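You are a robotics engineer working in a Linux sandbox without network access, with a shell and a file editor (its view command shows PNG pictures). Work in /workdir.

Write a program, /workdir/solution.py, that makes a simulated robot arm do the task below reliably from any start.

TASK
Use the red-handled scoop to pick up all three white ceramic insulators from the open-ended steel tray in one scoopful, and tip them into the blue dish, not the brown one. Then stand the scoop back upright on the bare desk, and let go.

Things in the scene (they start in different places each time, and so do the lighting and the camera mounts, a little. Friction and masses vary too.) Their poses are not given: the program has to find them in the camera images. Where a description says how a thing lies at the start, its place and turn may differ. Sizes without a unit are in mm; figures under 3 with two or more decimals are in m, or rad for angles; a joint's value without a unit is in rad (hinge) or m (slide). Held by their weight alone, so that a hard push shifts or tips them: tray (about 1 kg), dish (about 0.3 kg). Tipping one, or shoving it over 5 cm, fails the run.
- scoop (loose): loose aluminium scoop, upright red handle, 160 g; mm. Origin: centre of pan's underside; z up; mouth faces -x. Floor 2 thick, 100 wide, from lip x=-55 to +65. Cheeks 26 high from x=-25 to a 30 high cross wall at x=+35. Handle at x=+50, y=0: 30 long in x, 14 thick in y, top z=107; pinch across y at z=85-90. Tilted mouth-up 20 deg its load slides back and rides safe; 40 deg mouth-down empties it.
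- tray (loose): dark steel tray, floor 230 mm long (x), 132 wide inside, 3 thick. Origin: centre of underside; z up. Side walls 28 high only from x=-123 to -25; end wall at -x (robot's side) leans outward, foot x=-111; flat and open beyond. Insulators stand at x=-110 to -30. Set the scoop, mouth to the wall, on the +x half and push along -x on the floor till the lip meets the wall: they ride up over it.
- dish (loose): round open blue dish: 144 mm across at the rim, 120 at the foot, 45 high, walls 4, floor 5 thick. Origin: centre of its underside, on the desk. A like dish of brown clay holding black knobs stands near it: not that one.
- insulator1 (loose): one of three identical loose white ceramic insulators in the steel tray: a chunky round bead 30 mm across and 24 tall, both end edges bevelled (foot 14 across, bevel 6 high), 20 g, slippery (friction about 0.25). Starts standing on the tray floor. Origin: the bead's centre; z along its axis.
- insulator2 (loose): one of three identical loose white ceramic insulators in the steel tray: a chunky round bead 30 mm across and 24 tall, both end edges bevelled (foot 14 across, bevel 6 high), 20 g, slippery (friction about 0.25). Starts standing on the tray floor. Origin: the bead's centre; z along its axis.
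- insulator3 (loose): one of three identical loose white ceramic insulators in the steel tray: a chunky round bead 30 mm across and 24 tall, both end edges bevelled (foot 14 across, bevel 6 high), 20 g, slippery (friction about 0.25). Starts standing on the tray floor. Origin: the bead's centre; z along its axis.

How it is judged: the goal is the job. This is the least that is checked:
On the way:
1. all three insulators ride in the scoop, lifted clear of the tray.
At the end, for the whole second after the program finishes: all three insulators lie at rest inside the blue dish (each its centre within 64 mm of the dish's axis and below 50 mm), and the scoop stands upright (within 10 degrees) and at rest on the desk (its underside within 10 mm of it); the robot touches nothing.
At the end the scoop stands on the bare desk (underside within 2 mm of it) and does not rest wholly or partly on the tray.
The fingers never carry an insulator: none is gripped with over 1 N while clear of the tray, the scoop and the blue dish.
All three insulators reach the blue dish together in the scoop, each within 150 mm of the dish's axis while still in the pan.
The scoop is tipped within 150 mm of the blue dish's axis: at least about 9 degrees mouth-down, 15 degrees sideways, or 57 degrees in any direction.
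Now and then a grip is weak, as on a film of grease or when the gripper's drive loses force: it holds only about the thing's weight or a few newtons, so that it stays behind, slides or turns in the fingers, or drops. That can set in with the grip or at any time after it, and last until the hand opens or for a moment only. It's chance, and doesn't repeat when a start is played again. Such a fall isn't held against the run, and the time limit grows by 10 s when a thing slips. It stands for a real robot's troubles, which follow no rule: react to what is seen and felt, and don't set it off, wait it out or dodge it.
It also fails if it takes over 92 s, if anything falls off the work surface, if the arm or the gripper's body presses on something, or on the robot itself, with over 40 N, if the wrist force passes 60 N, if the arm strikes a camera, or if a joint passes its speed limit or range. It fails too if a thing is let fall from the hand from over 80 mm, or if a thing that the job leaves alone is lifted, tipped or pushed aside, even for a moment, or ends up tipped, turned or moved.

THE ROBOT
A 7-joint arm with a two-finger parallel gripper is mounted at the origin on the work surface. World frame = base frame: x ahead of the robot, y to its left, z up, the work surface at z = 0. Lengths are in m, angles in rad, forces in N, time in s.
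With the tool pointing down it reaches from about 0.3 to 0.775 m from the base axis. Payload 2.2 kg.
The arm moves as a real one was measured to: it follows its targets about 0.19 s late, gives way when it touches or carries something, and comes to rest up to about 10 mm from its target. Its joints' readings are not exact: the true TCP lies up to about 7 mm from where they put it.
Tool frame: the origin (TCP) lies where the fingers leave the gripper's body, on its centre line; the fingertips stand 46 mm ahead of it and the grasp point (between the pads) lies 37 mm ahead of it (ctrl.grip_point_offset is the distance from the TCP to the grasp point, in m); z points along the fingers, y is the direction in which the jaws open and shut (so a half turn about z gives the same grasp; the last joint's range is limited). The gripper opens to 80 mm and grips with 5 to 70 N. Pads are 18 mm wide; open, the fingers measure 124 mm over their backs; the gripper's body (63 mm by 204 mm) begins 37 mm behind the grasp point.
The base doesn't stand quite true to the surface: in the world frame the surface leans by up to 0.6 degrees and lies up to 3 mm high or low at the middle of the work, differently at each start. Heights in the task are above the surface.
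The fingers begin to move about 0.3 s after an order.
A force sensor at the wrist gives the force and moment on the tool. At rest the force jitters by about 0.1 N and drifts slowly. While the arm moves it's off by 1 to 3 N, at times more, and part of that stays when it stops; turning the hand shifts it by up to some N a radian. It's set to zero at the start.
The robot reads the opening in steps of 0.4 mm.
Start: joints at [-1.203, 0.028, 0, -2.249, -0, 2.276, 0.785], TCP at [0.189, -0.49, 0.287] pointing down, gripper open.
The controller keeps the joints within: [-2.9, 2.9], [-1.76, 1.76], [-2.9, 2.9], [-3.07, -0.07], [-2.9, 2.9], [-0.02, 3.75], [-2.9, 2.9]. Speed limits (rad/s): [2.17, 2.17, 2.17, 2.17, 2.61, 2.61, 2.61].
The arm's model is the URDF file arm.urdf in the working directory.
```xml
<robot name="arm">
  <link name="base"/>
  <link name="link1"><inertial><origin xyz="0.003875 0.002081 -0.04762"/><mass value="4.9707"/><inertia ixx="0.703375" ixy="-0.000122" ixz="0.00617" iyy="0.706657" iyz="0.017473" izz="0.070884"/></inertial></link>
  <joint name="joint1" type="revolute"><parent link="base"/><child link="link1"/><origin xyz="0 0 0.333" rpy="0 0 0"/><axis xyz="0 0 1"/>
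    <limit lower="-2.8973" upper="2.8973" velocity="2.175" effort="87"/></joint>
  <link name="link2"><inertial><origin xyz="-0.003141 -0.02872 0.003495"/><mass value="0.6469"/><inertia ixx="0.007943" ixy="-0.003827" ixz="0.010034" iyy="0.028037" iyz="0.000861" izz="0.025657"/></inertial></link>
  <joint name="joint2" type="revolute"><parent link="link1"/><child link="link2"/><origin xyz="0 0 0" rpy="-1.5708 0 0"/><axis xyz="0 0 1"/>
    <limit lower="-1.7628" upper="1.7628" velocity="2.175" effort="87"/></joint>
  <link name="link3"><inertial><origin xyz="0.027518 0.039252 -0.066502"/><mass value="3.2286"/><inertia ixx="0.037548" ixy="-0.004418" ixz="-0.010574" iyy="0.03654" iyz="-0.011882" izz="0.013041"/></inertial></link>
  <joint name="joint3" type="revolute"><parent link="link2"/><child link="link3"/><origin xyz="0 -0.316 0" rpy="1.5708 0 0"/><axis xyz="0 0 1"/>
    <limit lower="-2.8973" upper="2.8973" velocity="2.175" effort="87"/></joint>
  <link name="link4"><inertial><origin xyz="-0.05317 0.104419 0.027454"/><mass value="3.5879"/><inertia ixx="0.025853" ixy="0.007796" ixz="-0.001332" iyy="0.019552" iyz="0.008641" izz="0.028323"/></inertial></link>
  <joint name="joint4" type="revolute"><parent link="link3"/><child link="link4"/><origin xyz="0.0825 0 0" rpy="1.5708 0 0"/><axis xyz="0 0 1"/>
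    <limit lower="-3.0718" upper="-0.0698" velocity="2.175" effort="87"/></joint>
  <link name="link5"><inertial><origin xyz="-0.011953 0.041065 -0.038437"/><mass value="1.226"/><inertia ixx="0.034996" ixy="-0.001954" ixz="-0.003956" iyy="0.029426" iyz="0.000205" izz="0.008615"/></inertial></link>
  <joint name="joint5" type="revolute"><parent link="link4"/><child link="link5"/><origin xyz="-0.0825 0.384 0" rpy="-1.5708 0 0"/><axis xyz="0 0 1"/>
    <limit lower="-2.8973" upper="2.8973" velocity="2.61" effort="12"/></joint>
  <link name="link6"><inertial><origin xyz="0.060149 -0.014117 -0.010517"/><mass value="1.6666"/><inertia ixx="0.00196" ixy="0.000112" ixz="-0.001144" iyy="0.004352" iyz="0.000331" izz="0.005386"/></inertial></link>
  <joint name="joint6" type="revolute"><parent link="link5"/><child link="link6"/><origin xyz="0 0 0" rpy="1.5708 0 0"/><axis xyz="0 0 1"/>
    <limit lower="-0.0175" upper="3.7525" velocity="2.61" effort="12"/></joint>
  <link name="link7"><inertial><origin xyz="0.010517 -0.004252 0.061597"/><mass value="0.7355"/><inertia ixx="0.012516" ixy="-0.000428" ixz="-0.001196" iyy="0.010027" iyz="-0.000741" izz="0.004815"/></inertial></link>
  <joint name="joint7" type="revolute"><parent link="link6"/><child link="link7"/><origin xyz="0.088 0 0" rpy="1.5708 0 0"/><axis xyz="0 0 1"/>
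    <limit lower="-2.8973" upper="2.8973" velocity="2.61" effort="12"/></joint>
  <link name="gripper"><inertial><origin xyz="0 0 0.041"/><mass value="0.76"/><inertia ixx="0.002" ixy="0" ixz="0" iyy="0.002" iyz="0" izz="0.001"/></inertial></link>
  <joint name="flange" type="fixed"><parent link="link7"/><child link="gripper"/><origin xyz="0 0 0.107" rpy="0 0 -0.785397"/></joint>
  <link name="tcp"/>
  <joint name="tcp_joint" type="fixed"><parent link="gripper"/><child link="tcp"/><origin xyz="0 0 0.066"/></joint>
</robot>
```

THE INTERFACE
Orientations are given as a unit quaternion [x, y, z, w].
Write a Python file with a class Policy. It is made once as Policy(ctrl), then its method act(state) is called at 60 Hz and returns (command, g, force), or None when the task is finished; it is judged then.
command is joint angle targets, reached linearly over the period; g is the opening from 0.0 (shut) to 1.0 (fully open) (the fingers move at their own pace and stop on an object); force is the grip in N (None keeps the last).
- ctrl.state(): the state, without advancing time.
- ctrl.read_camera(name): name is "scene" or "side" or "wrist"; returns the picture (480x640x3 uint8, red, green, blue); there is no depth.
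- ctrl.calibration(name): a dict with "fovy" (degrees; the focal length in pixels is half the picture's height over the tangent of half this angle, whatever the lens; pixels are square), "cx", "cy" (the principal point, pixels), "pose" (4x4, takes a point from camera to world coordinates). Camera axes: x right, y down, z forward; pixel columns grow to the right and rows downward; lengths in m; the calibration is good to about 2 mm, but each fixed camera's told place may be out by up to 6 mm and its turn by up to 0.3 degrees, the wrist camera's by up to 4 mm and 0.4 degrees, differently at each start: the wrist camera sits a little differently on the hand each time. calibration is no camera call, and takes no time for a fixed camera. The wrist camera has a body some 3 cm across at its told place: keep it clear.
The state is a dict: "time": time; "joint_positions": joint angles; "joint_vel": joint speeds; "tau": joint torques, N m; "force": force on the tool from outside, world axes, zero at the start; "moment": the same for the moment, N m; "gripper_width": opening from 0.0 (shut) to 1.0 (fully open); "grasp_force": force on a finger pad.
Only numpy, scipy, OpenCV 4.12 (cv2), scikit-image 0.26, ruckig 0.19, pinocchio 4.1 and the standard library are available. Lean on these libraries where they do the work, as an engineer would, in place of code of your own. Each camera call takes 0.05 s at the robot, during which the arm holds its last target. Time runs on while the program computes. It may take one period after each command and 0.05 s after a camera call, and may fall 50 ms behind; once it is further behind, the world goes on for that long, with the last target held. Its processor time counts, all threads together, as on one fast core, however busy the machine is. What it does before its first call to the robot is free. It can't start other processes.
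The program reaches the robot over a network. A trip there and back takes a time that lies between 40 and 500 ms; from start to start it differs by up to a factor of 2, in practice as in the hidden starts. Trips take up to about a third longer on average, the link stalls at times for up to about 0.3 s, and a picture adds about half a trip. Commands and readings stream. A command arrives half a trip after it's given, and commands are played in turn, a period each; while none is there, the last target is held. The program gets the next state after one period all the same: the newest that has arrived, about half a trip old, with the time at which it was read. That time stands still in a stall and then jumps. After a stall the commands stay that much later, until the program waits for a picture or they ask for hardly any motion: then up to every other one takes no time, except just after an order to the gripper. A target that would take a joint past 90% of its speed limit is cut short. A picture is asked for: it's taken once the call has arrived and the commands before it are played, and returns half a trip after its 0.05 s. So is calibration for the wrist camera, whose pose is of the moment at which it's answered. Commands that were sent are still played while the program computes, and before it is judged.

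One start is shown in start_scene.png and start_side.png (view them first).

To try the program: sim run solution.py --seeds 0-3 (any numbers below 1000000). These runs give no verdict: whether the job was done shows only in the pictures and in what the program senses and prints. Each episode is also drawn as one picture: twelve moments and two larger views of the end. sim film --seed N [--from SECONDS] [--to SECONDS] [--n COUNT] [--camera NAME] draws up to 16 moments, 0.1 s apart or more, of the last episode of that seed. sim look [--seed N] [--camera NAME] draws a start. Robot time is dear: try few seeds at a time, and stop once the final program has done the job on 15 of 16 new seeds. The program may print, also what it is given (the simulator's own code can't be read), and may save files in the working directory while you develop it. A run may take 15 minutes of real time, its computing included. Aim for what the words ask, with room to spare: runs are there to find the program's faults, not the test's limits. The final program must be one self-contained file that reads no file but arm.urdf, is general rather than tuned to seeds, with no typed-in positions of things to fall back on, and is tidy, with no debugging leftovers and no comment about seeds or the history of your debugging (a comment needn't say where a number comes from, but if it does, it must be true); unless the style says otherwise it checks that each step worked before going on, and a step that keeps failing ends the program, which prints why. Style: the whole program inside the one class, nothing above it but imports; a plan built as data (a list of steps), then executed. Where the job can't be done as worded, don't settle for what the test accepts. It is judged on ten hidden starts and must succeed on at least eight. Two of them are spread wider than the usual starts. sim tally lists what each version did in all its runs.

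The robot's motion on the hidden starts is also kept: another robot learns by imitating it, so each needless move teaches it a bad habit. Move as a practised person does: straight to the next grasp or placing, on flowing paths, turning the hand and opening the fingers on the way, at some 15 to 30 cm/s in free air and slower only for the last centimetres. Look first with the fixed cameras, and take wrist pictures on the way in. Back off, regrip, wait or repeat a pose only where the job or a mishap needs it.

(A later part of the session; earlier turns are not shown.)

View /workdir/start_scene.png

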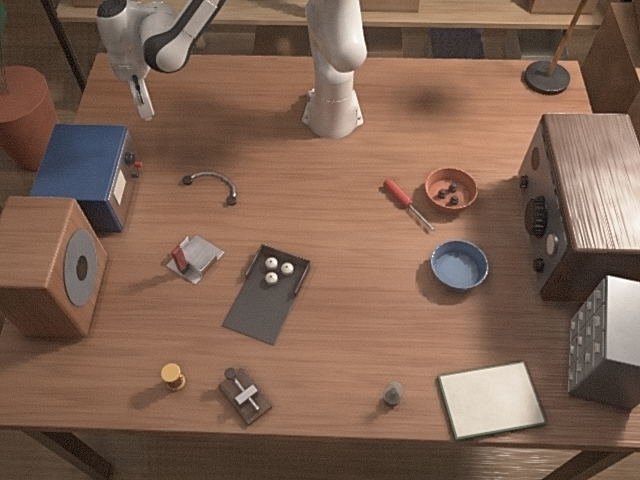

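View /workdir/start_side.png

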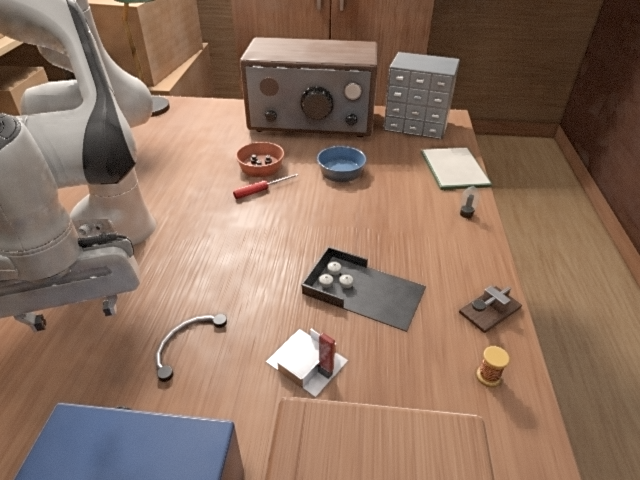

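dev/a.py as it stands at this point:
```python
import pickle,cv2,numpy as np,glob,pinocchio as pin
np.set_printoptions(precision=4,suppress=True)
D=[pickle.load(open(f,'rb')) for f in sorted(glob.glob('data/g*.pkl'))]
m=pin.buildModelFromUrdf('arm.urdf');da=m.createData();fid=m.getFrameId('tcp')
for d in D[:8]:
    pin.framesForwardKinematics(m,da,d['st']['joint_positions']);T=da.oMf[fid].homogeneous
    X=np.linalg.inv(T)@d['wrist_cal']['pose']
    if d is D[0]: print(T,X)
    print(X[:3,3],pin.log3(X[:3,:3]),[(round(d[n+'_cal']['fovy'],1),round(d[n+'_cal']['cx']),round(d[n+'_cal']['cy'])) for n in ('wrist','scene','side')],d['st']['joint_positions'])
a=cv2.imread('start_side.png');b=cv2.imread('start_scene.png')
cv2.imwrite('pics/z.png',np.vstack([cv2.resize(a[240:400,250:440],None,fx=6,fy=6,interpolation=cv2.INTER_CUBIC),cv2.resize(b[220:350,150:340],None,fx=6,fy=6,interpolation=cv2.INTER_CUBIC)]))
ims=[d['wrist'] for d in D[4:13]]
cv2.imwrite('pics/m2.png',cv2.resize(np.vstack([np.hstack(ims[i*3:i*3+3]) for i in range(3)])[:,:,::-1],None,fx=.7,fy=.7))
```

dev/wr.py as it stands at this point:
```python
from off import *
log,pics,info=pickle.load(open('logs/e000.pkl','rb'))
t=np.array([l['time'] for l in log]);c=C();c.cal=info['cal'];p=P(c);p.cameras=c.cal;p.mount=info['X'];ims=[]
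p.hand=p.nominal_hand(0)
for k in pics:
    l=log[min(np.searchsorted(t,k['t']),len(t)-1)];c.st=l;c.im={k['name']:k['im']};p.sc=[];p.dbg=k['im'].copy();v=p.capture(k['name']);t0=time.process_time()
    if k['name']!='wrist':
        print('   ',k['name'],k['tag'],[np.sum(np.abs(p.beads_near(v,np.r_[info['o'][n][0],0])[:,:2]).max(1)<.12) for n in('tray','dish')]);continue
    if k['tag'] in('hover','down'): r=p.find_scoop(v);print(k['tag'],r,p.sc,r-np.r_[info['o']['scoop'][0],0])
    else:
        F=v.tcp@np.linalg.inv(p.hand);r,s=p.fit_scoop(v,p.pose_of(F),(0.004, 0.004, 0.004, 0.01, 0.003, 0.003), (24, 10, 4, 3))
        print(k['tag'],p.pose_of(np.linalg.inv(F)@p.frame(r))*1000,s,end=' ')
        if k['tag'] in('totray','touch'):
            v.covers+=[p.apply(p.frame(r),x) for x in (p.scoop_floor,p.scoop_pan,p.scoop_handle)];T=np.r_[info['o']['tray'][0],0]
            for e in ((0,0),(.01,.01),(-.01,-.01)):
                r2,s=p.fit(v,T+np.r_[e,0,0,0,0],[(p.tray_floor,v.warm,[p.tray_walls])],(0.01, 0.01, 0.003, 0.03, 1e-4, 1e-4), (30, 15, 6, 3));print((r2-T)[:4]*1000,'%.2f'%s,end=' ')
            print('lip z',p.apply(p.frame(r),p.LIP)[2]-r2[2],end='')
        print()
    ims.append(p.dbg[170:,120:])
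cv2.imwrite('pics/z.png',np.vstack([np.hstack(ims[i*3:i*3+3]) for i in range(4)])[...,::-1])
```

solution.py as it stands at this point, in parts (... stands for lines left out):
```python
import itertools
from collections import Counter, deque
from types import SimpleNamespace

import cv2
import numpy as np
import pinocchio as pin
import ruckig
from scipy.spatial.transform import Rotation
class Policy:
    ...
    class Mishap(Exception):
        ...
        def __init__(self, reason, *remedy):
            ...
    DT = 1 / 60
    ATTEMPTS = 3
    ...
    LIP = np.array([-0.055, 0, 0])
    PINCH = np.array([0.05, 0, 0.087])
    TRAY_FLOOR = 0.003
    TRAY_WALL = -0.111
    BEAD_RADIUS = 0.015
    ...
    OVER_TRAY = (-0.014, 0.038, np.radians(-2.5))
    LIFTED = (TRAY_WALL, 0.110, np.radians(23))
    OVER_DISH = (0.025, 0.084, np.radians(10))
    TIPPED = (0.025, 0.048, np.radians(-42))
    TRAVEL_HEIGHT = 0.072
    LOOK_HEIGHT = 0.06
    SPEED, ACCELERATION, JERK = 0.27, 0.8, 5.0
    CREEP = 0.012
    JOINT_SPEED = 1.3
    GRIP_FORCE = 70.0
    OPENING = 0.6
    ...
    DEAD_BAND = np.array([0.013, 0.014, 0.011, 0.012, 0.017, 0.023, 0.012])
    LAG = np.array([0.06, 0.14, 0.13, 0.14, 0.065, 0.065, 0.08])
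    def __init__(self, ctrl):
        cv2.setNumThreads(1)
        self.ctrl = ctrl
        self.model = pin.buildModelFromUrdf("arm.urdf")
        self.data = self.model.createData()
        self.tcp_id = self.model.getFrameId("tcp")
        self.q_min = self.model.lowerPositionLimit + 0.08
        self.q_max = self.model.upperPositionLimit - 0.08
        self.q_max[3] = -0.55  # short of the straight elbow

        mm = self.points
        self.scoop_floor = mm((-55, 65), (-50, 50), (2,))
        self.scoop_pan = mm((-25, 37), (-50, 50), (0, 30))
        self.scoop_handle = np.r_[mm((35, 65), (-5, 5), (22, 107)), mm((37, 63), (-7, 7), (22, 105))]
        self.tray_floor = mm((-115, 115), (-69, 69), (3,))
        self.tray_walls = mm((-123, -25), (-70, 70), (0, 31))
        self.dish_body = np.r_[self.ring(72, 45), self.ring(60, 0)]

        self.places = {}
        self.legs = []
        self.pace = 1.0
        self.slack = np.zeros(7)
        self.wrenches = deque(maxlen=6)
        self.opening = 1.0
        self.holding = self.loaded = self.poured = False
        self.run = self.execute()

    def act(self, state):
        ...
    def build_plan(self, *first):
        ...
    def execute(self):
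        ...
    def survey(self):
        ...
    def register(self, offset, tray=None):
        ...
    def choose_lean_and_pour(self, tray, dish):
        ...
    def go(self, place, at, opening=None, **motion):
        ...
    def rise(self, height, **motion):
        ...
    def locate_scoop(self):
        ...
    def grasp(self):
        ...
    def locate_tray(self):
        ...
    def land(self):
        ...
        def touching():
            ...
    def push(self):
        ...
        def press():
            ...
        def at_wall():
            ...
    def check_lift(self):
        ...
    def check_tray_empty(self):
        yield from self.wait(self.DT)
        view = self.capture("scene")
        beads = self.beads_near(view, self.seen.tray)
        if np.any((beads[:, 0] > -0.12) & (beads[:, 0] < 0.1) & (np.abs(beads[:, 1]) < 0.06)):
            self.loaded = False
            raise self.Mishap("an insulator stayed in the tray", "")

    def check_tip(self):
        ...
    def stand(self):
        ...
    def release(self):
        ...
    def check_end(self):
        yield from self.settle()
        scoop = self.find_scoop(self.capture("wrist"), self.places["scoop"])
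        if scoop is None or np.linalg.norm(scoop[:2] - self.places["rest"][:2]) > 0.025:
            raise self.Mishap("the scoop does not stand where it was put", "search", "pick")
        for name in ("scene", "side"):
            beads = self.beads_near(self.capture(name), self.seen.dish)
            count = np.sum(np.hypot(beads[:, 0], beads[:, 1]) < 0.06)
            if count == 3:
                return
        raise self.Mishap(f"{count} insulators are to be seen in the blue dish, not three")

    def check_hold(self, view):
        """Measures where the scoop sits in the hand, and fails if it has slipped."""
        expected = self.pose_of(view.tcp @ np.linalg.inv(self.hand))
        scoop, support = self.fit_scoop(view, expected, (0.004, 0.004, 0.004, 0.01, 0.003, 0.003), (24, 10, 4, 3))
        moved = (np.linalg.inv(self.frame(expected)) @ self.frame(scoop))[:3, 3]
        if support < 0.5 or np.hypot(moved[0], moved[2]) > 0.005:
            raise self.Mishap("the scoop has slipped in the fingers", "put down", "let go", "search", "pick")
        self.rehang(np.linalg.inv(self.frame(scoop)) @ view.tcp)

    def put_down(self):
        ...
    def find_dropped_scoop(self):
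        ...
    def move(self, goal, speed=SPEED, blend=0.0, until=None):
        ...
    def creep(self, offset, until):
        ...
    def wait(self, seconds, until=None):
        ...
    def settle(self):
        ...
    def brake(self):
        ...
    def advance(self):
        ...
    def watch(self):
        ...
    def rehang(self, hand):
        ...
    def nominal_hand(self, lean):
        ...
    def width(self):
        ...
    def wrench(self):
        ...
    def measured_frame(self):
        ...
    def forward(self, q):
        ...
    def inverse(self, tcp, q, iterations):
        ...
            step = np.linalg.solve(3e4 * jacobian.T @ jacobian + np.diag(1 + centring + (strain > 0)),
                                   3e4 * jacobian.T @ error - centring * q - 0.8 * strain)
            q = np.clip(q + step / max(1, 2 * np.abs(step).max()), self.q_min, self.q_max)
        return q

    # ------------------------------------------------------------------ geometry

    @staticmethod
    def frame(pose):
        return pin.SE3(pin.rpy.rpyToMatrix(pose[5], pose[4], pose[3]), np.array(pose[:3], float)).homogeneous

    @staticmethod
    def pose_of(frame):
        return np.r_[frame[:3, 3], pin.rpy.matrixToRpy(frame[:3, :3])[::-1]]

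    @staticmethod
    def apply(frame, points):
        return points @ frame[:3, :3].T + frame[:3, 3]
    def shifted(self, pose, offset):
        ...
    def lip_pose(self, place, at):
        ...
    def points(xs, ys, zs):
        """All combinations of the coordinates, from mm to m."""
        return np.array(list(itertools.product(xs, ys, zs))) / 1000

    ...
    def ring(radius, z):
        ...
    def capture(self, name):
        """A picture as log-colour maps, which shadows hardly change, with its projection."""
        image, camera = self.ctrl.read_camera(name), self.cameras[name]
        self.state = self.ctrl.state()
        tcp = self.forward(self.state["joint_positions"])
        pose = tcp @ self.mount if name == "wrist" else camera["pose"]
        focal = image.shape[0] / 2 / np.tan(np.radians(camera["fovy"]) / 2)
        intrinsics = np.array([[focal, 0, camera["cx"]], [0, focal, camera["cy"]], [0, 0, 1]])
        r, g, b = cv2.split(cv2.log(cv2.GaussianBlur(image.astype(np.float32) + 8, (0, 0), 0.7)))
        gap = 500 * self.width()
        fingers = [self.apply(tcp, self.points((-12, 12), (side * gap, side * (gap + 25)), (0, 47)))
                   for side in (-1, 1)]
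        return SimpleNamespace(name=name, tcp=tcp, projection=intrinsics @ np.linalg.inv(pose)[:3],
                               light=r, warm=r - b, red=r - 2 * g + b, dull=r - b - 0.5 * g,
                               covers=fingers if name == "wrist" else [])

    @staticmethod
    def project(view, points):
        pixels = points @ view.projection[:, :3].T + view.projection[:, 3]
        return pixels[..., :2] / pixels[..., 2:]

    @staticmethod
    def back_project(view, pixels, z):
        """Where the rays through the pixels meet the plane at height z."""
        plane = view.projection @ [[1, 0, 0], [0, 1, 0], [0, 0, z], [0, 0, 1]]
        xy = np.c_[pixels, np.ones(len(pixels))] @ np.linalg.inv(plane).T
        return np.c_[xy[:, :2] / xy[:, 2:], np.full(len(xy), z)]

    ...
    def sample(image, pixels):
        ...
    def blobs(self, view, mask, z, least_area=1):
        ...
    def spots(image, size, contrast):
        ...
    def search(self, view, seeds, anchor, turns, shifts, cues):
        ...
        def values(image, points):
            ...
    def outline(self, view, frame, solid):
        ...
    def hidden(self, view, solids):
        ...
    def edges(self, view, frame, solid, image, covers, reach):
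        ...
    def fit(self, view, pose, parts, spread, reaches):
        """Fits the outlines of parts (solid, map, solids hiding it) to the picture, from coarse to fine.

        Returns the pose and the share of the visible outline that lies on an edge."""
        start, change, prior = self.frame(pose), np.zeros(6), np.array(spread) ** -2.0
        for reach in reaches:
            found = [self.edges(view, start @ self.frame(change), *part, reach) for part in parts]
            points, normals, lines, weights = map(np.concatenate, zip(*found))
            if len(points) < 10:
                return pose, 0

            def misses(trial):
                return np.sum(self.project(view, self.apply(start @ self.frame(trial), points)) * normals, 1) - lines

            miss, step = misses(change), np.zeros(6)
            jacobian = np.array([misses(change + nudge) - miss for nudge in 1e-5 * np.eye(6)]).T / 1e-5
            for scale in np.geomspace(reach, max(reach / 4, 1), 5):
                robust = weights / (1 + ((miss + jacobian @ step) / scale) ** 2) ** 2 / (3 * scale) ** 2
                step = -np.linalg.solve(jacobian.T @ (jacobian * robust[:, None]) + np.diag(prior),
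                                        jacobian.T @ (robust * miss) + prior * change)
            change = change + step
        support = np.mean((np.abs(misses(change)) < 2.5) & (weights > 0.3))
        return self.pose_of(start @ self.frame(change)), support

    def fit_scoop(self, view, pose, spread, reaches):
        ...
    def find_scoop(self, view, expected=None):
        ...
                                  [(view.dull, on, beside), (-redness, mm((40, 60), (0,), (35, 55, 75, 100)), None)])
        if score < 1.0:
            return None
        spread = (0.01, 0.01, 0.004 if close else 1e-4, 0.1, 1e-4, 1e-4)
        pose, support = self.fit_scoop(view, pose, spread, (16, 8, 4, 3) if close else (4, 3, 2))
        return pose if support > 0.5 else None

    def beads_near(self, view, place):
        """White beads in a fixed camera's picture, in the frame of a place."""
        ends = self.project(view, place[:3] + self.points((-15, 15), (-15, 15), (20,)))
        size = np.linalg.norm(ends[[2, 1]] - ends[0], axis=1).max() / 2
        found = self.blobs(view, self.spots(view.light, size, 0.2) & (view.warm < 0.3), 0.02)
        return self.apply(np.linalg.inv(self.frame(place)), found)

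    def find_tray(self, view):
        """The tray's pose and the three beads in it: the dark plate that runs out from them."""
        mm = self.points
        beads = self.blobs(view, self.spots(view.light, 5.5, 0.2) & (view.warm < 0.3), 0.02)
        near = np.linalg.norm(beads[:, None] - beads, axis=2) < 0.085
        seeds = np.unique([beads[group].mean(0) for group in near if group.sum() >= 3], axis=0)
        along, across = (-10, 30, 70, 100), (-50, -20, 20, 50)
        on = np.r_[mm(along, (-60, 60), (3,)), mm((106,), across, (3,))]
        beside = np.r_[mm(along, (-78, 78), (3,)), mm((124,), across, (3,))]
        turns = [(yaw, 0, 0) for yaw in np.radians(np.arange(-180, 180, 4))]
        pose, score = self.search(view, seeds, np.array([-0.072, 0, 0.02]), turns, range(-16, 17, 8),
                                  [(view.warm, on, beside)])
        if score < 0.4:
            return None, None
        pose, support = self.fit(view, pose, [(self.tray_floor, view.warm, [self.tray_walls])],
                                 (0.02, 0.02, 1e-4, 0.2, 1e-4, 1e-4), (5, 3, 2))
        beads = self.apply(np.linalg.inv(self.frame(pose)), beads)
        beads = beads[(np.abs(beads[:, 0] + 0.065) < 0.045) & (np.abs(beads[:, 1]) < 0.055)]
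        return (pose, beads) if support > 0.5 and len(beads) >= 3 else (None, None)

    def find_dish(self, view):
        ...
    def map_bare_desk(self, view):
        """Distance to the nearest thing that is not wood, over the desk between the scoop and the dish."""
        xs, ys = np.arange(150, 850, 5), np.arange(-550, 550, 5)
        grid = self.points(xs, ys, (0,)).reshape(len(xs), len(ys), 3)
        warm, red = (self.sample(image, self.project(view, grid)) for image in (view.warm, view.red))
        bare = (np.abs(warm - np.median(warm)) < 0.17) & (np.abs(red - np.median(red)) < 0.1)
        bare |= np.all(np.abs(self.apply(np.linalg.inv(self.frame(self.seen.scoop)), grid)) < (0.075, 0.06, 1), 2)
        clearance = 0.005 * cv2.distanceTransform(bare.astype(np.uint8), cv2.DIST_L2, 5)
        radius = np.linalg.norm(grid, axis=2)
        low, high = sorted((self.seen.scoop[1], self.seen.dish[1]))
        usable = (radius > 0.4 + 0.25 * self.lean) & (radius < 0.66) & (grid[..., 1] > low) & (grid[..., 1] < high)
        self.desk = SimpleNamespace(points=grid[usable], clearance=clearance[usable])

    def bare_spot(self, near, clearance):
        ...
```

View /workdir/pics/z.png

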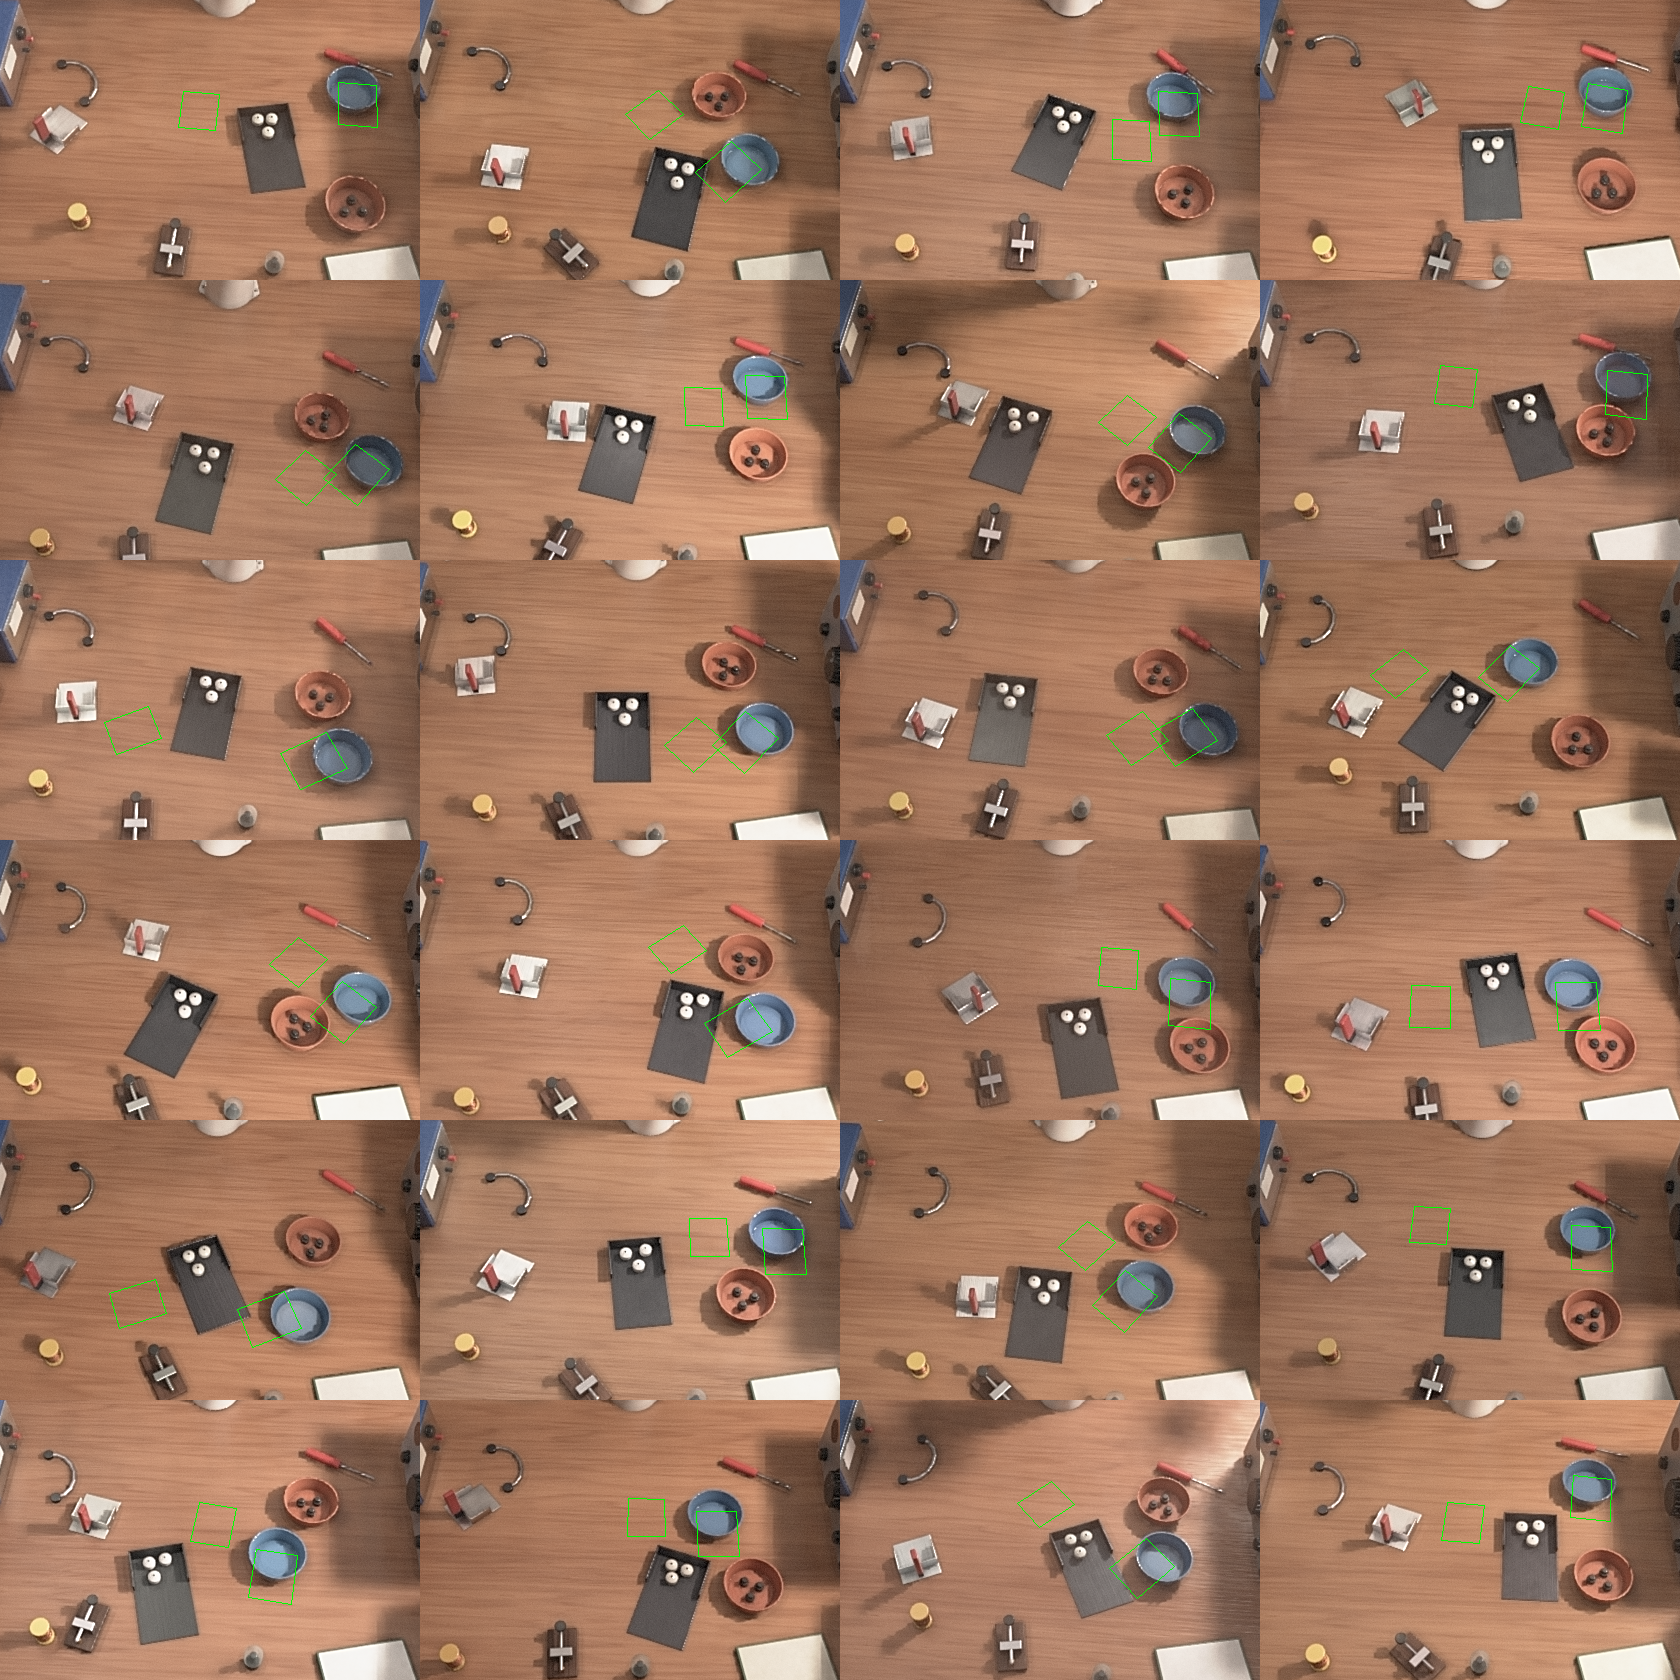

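```bash
cd /workdir; python - <<'E'
s=open('solution.py').read()
s=s.replace("np.array(list(itertools.product(xs, ys, zs))) / 1000",'np.stack(np.meshgrid(xs, ys, zs, indexing="ij"), axis=-1).reshape(-1, 3) / 1000').replace("import itertools\n","")
open('solution.py','w').write(s)
E
sed -i "s/,r-np.r_\[info\['o'\]\['scoop'\]\[0\],0\])/,info['o']['scoop'][0])/" dev/wr.py; python dev/wr.py
```

```text
    scene  [np.int64(3), np.int64(0)]
hover None [1.81, '0.49'] [ 0.421 -0.189 -0.     0.629  0.   ]
down [ 0.412 -0.196  0.001  0.708  0.     0.   ] [1.87, '0.52'] [ 0.421 -0.189 -0.     0.629  0.   ]
close [-6.525  0.571  2.718  3.418 -0.124  0.115] 0.5520833333333334 
lift [-6.379  0.495  2.495  4.899 -0.113  0.154] 0.5257731958762887 
totray [-6.309  1.386  2.752  2.77  -0.12   0.066] 0.5567010309278351 [ -8.139   0.773   0.267 -27.23 ] 0.95 [ 10.656   2.025  -0.13  -21.062] 0.33 [ -8.163   0.731   0.239 -26.99 ] 0.95 lip z 0.05025578389032052
    side totray [np.int64(4), np.int64(1)]
    scene totray [np.int64(6), np.int64(0)]
touch [-6.429  0.721  2.51   2.483 -0.115  0.069] 0.53125 [ -8.106   1.067   0.275 -28.202] 0.86 [ 10.621   2.284  -0.165 -20.926] 0.30 [ -8.107   1.023   0.265 -27.958] 0.86 lip z 0.024452843708346505
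touch [ 0.795 -0.062 -0.428  0.183  0.023  0.014] 0.11764705882352941 [ -8.088   1.413   0.226 -27.551] 0.88 [ 10.587   2.691  -0.175 -21.567] 0.30 [ -8.106   1.382   0.202 -27.491] 0.88 lip z 0.003412903479458964
    side touch [np.int64(5), np.int64(1)]
push [ 0.598  0.086 -0.335  0.187  0.018  0.01 ] 0.11764705882352941 
    side push [np.int64(4), np.int64(1)]
tilt [-6.341  0.301  2.485  4.084 -0.114  0.117] 0.5567010309278351 
    side tilt [np.int64(4), np.int64(1)]
    scene tilt [np.int64(6), np.int64(0)]
carry [-6.347  0.233  2.503  4.855 -0.114  0.159] 0.5463917525773195 
    side carry [np.int64(0), np.int64(1)]
    scene carry [np.int64(0), np.int64(6)]
pour [-6.099  1.845  3.283  3.67  -0.129  0.154] 0.5773195876288659 
    side pour [np.int64(0), np.int64(2)]
    scene pour [np.int64(0), np.int64(7)]
back [-6.203  0.475  2.306  2.961 -0.108  0.081] 0.5360824742268041 
    side back [np.int64(0), np.int64(2)]
    scene back [np.int64(0), np.int64(3)]
```

```bash
cd /workdir; python -c "
import cv2;a=cv2.imread('pics/z.png');cv2.imwrite('pics/z.png',cv2.resize(a[:620],None,fx=1.25,fy=1.25))"
```

View /workdir/pics/z.png

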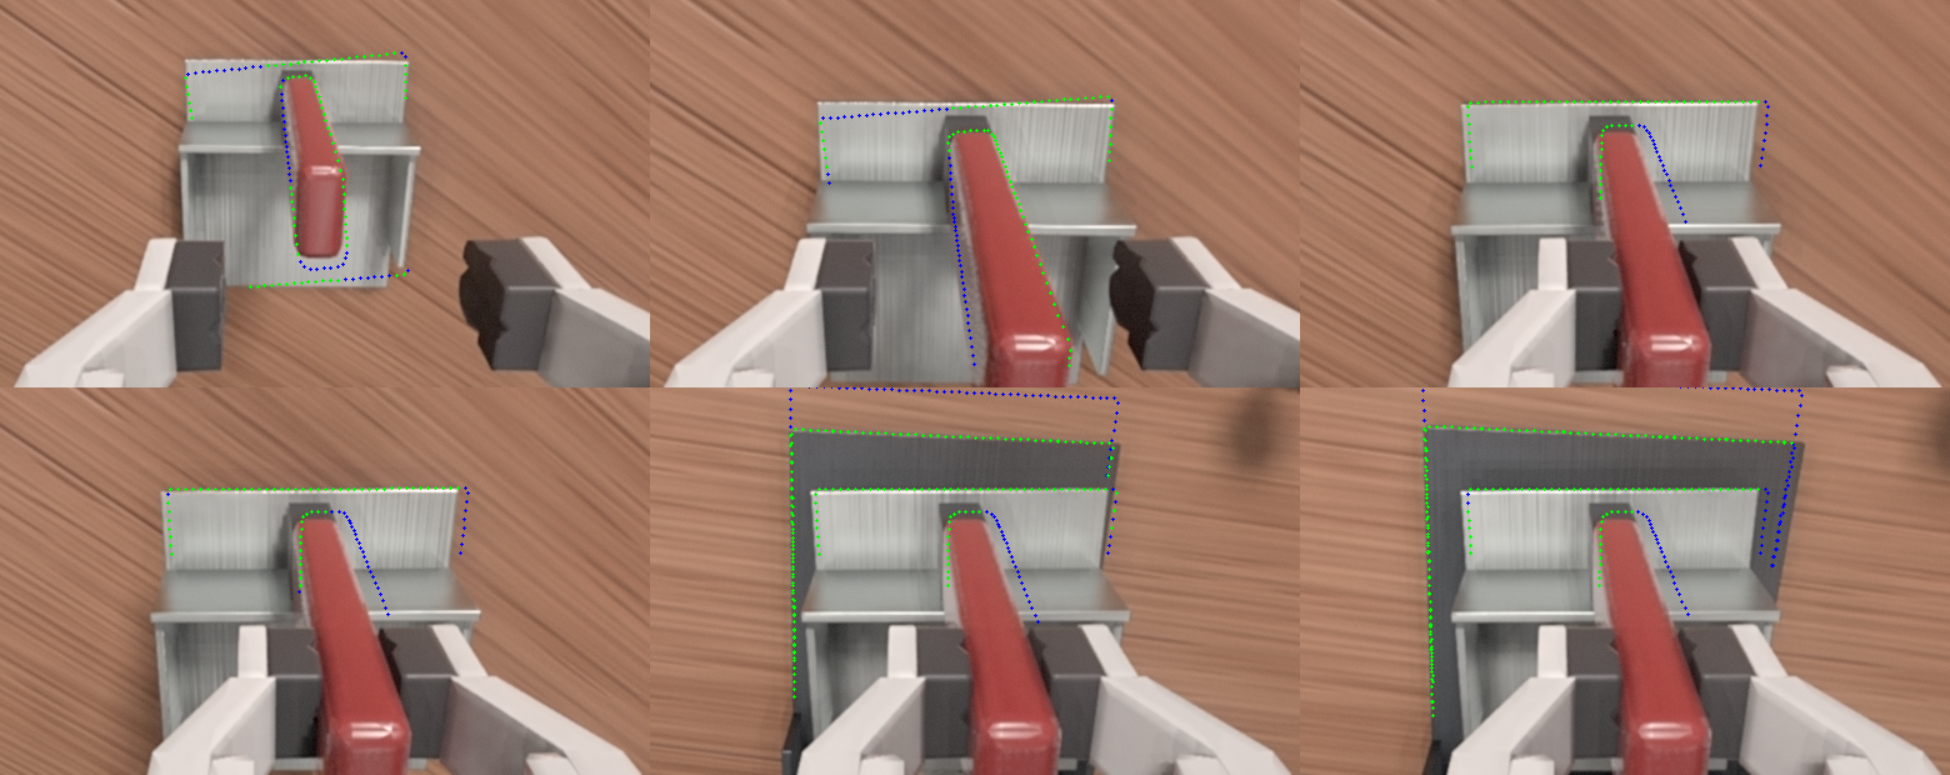

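```bash
cd /workdir; python - <<'E'
s=open('solution.py').read()
s=s.replace("** 2) ** 2 / (3 * scale) ** 2","** 2) ** 2 / 9")
s=s.replace("np.geomspace(reach, max(reach / 4, 1), 5)","np.geomspace(2 * reach, max(reach / 2, 1), 5)")
s=s.replace("np.r_[mm((35, 65), (-5, 5), (22, 107)), mm((37, 63), (-7, 7), (22, 105))]","np.r_[mm((37, 64), (-5, 5), (22, 105)), mm((39, 62), (-6, 6), (22, 104))]")
old=s[s.index("        gap = 500 * self.width()"):s.index("    @staticmethod\n    def project")]
s=s.replace(old,'''        return SimpleNamespace(name=name, tcp=tcp, projection=intrinsics @ np.linalg.inv(pose)[:3],
                               light=r, warm=r - b, red=r - 2 * g + b, dull=r - b - 0.5 * g,
                               covers=self.robot_solids(tcp, name == "wrist"))

    def robot_solids(self, tcp, fingers_only):
        """Convex solids around the parts of the robot that can hide things from a camera."""
        mm, gap = self.points, 500 * self.width()
        solids = [self.apply(tcp, mm((-12, 12), (side * gap, side * (gap + 25)), (0, 47))) for side in (-1, 1)]
        if fingers_only:
            return solids
        joint = mm(*[(-70, 70)] * 3)
        elbow, wrist = (self.data.oMi[i].translation + joint for i in (4, 6))
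        return solids + [np.r_[elbow, wrist], self.apply(tcp, mm((-45, 45), (-115, 115), (-75, 10))),
                         self.apply(tcp, mm((-60, 60), (-60, 60), (-250, -60)))]

''')
old=s[s.index("    def beads_near"):s.index("    def find_tray")]
s=s.replace(old,'''    def find_beads(self, view):
        """Round white spots of a bead's size that are not part of the robot."""
        mask = self.spots(view.light, 5.5, 0.2) & (view.warm < 0.3) & (self.hidden(view, view.covers) == 0)
        return self.blobs(view, mask, 0.02)

    def beads_at(self, view, place):
        return self.apply(np.linalg.inv(self.frame(place)), self.find_beads(view))

''')
s=s.replace("beads = self.blobs(view, self.spots(view.light, 5.5, 0.2) & (view.warm < 0.3), 0.02)\n        near","beads = self.find_beads(view)\n        near")
s=s.replace('''        beads = self.beads_near(view, self.seen.tray)
''','''        view.covers.append(self.apply(self.measured_frame(), self.points((-70, 80), (-65, 65), (-5, 45))))
        beads = self.beads_at(view, self.seen.tray)
''')
old=s[s.index('        for name in ("scene", "side"):\n            beads'):s.index("    def check_hold")]
s=s.replace(old,'''        beads = self.beads_at(self.capture("scene"), self.seen.dish)
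        count = np.sum(np.hypot(beads[:, 0], beads[:, 1]) < 0.06)
        if count != 3:
            raise self.Mishap(f"{count} insulators are to be seen in the blue dish, not three")

''')
s=s.replace('''        self.desk = SimpleNamespace(''','''        # Standing there, the hand must not hide the dish from the scene camera.
        sight = self.cameras["scene"]["pose"][:3, 3] - self.seen.dish[:3]
        for height in (0.2, 0.3, 0.45):
            crossing = self.seen.dish[:2] + sight[:2] * height / sight[2]
            usable &= np.linalg.norm(grid[..., :2] + (0.04, 0) - crossing, axis=2) > 0.19
        self.desk = SimpleNamespace(''')
open('solution.py','w').write(s)
E
sed -i 's/beads_near/beads_at/' dev/wr.py; python dev/wr.py | grep -v side; python -c "
import cv2;a=cv2.imread('pics/z.png');cv2.imwrite('pics/z.png',cv2.resize(a[:620],None,fx=1.25,fy=1.25))"
```

```text
    scene  [np.int64(3), np.int64(0)]
hover [ 0.41  -0.191  0.005  0.619  0.     0.   ] [1.81, '0.87'] [ 0.421 -0.189 -0.     0.629  0.   ]
down [ 0.411 -0.192  0.     0.623 -0.     0.   ] [1.87, '0.70'] [ 0.421 -0.189 -0.     0.629  0.   ]
close [-7.444  3.294  0.726  6.291 -0.245 -0.293] 0.9381443298969072 
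lift [-7.22   3.304  0.531  7.44  -0.235 -0.264] 0.9484536082474226 
totray [-7.095  3.379  1.107  4.372 -0.36  -0.715] 0.9278350515463918 [ -7.642   0.384   2.909 -30.409] 1.00 [ -7.654   0.401   2.829 -30.35 ] 1.00 [ -7.661   0.352   2.886 -30.372] 1.00 lip z 0.04589716114096339
    scene totray [np.int64(2), np.int64(0)]
touch [-7.192  3.399  0.852  4.133 -0.305 -0.516] 0.9484536082474226 [ -7.166   0.2     4.248 -28.925] 1.00 [  9.313   1.137   4.497 -23.682] 0.46 [ -7.163   0.205   4.227 -29.135] 1.00 lip z 0.018788107666010898
touch [-8.573  3.089  0.938  3.422 -0.247 -0.325] 0.9479166666666666 [ -7.044   0.467   4.213 -28.442] 1.00 [ 10.612   1.556   4.279 -24.408] 0.42 [ -7.051   0.464   4.212 -28.434] 1.00 lip z 0.0005604431597593428
push [-8.587  3.603  1.14   3.275 -0.195 -0.025] 0.9175257731958762 
tilt [-6.674  3.445  1.663  5.294 -0.33  -0.571] 0.9292929292929293 
    scene tilt [np.int64(0), np.int64(0)]
carry [-7.047  3.337  0.8    6.665 -0.297 -0.548] 0.9381443298969072 
    scene carry [np.int64(0), np.int64(0)]
pour [-7.297  3.432  0.026  4.219 -0.011  0.611] 0.9278350515463918 
    scene pour [np.int64(0), np.int64(4)]
back [-6.723  3.991  1.107  3.918 -0.145 -0.055] 0.9081632653061225 
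    scene back [np.int64(0), np.int64(3)]
```

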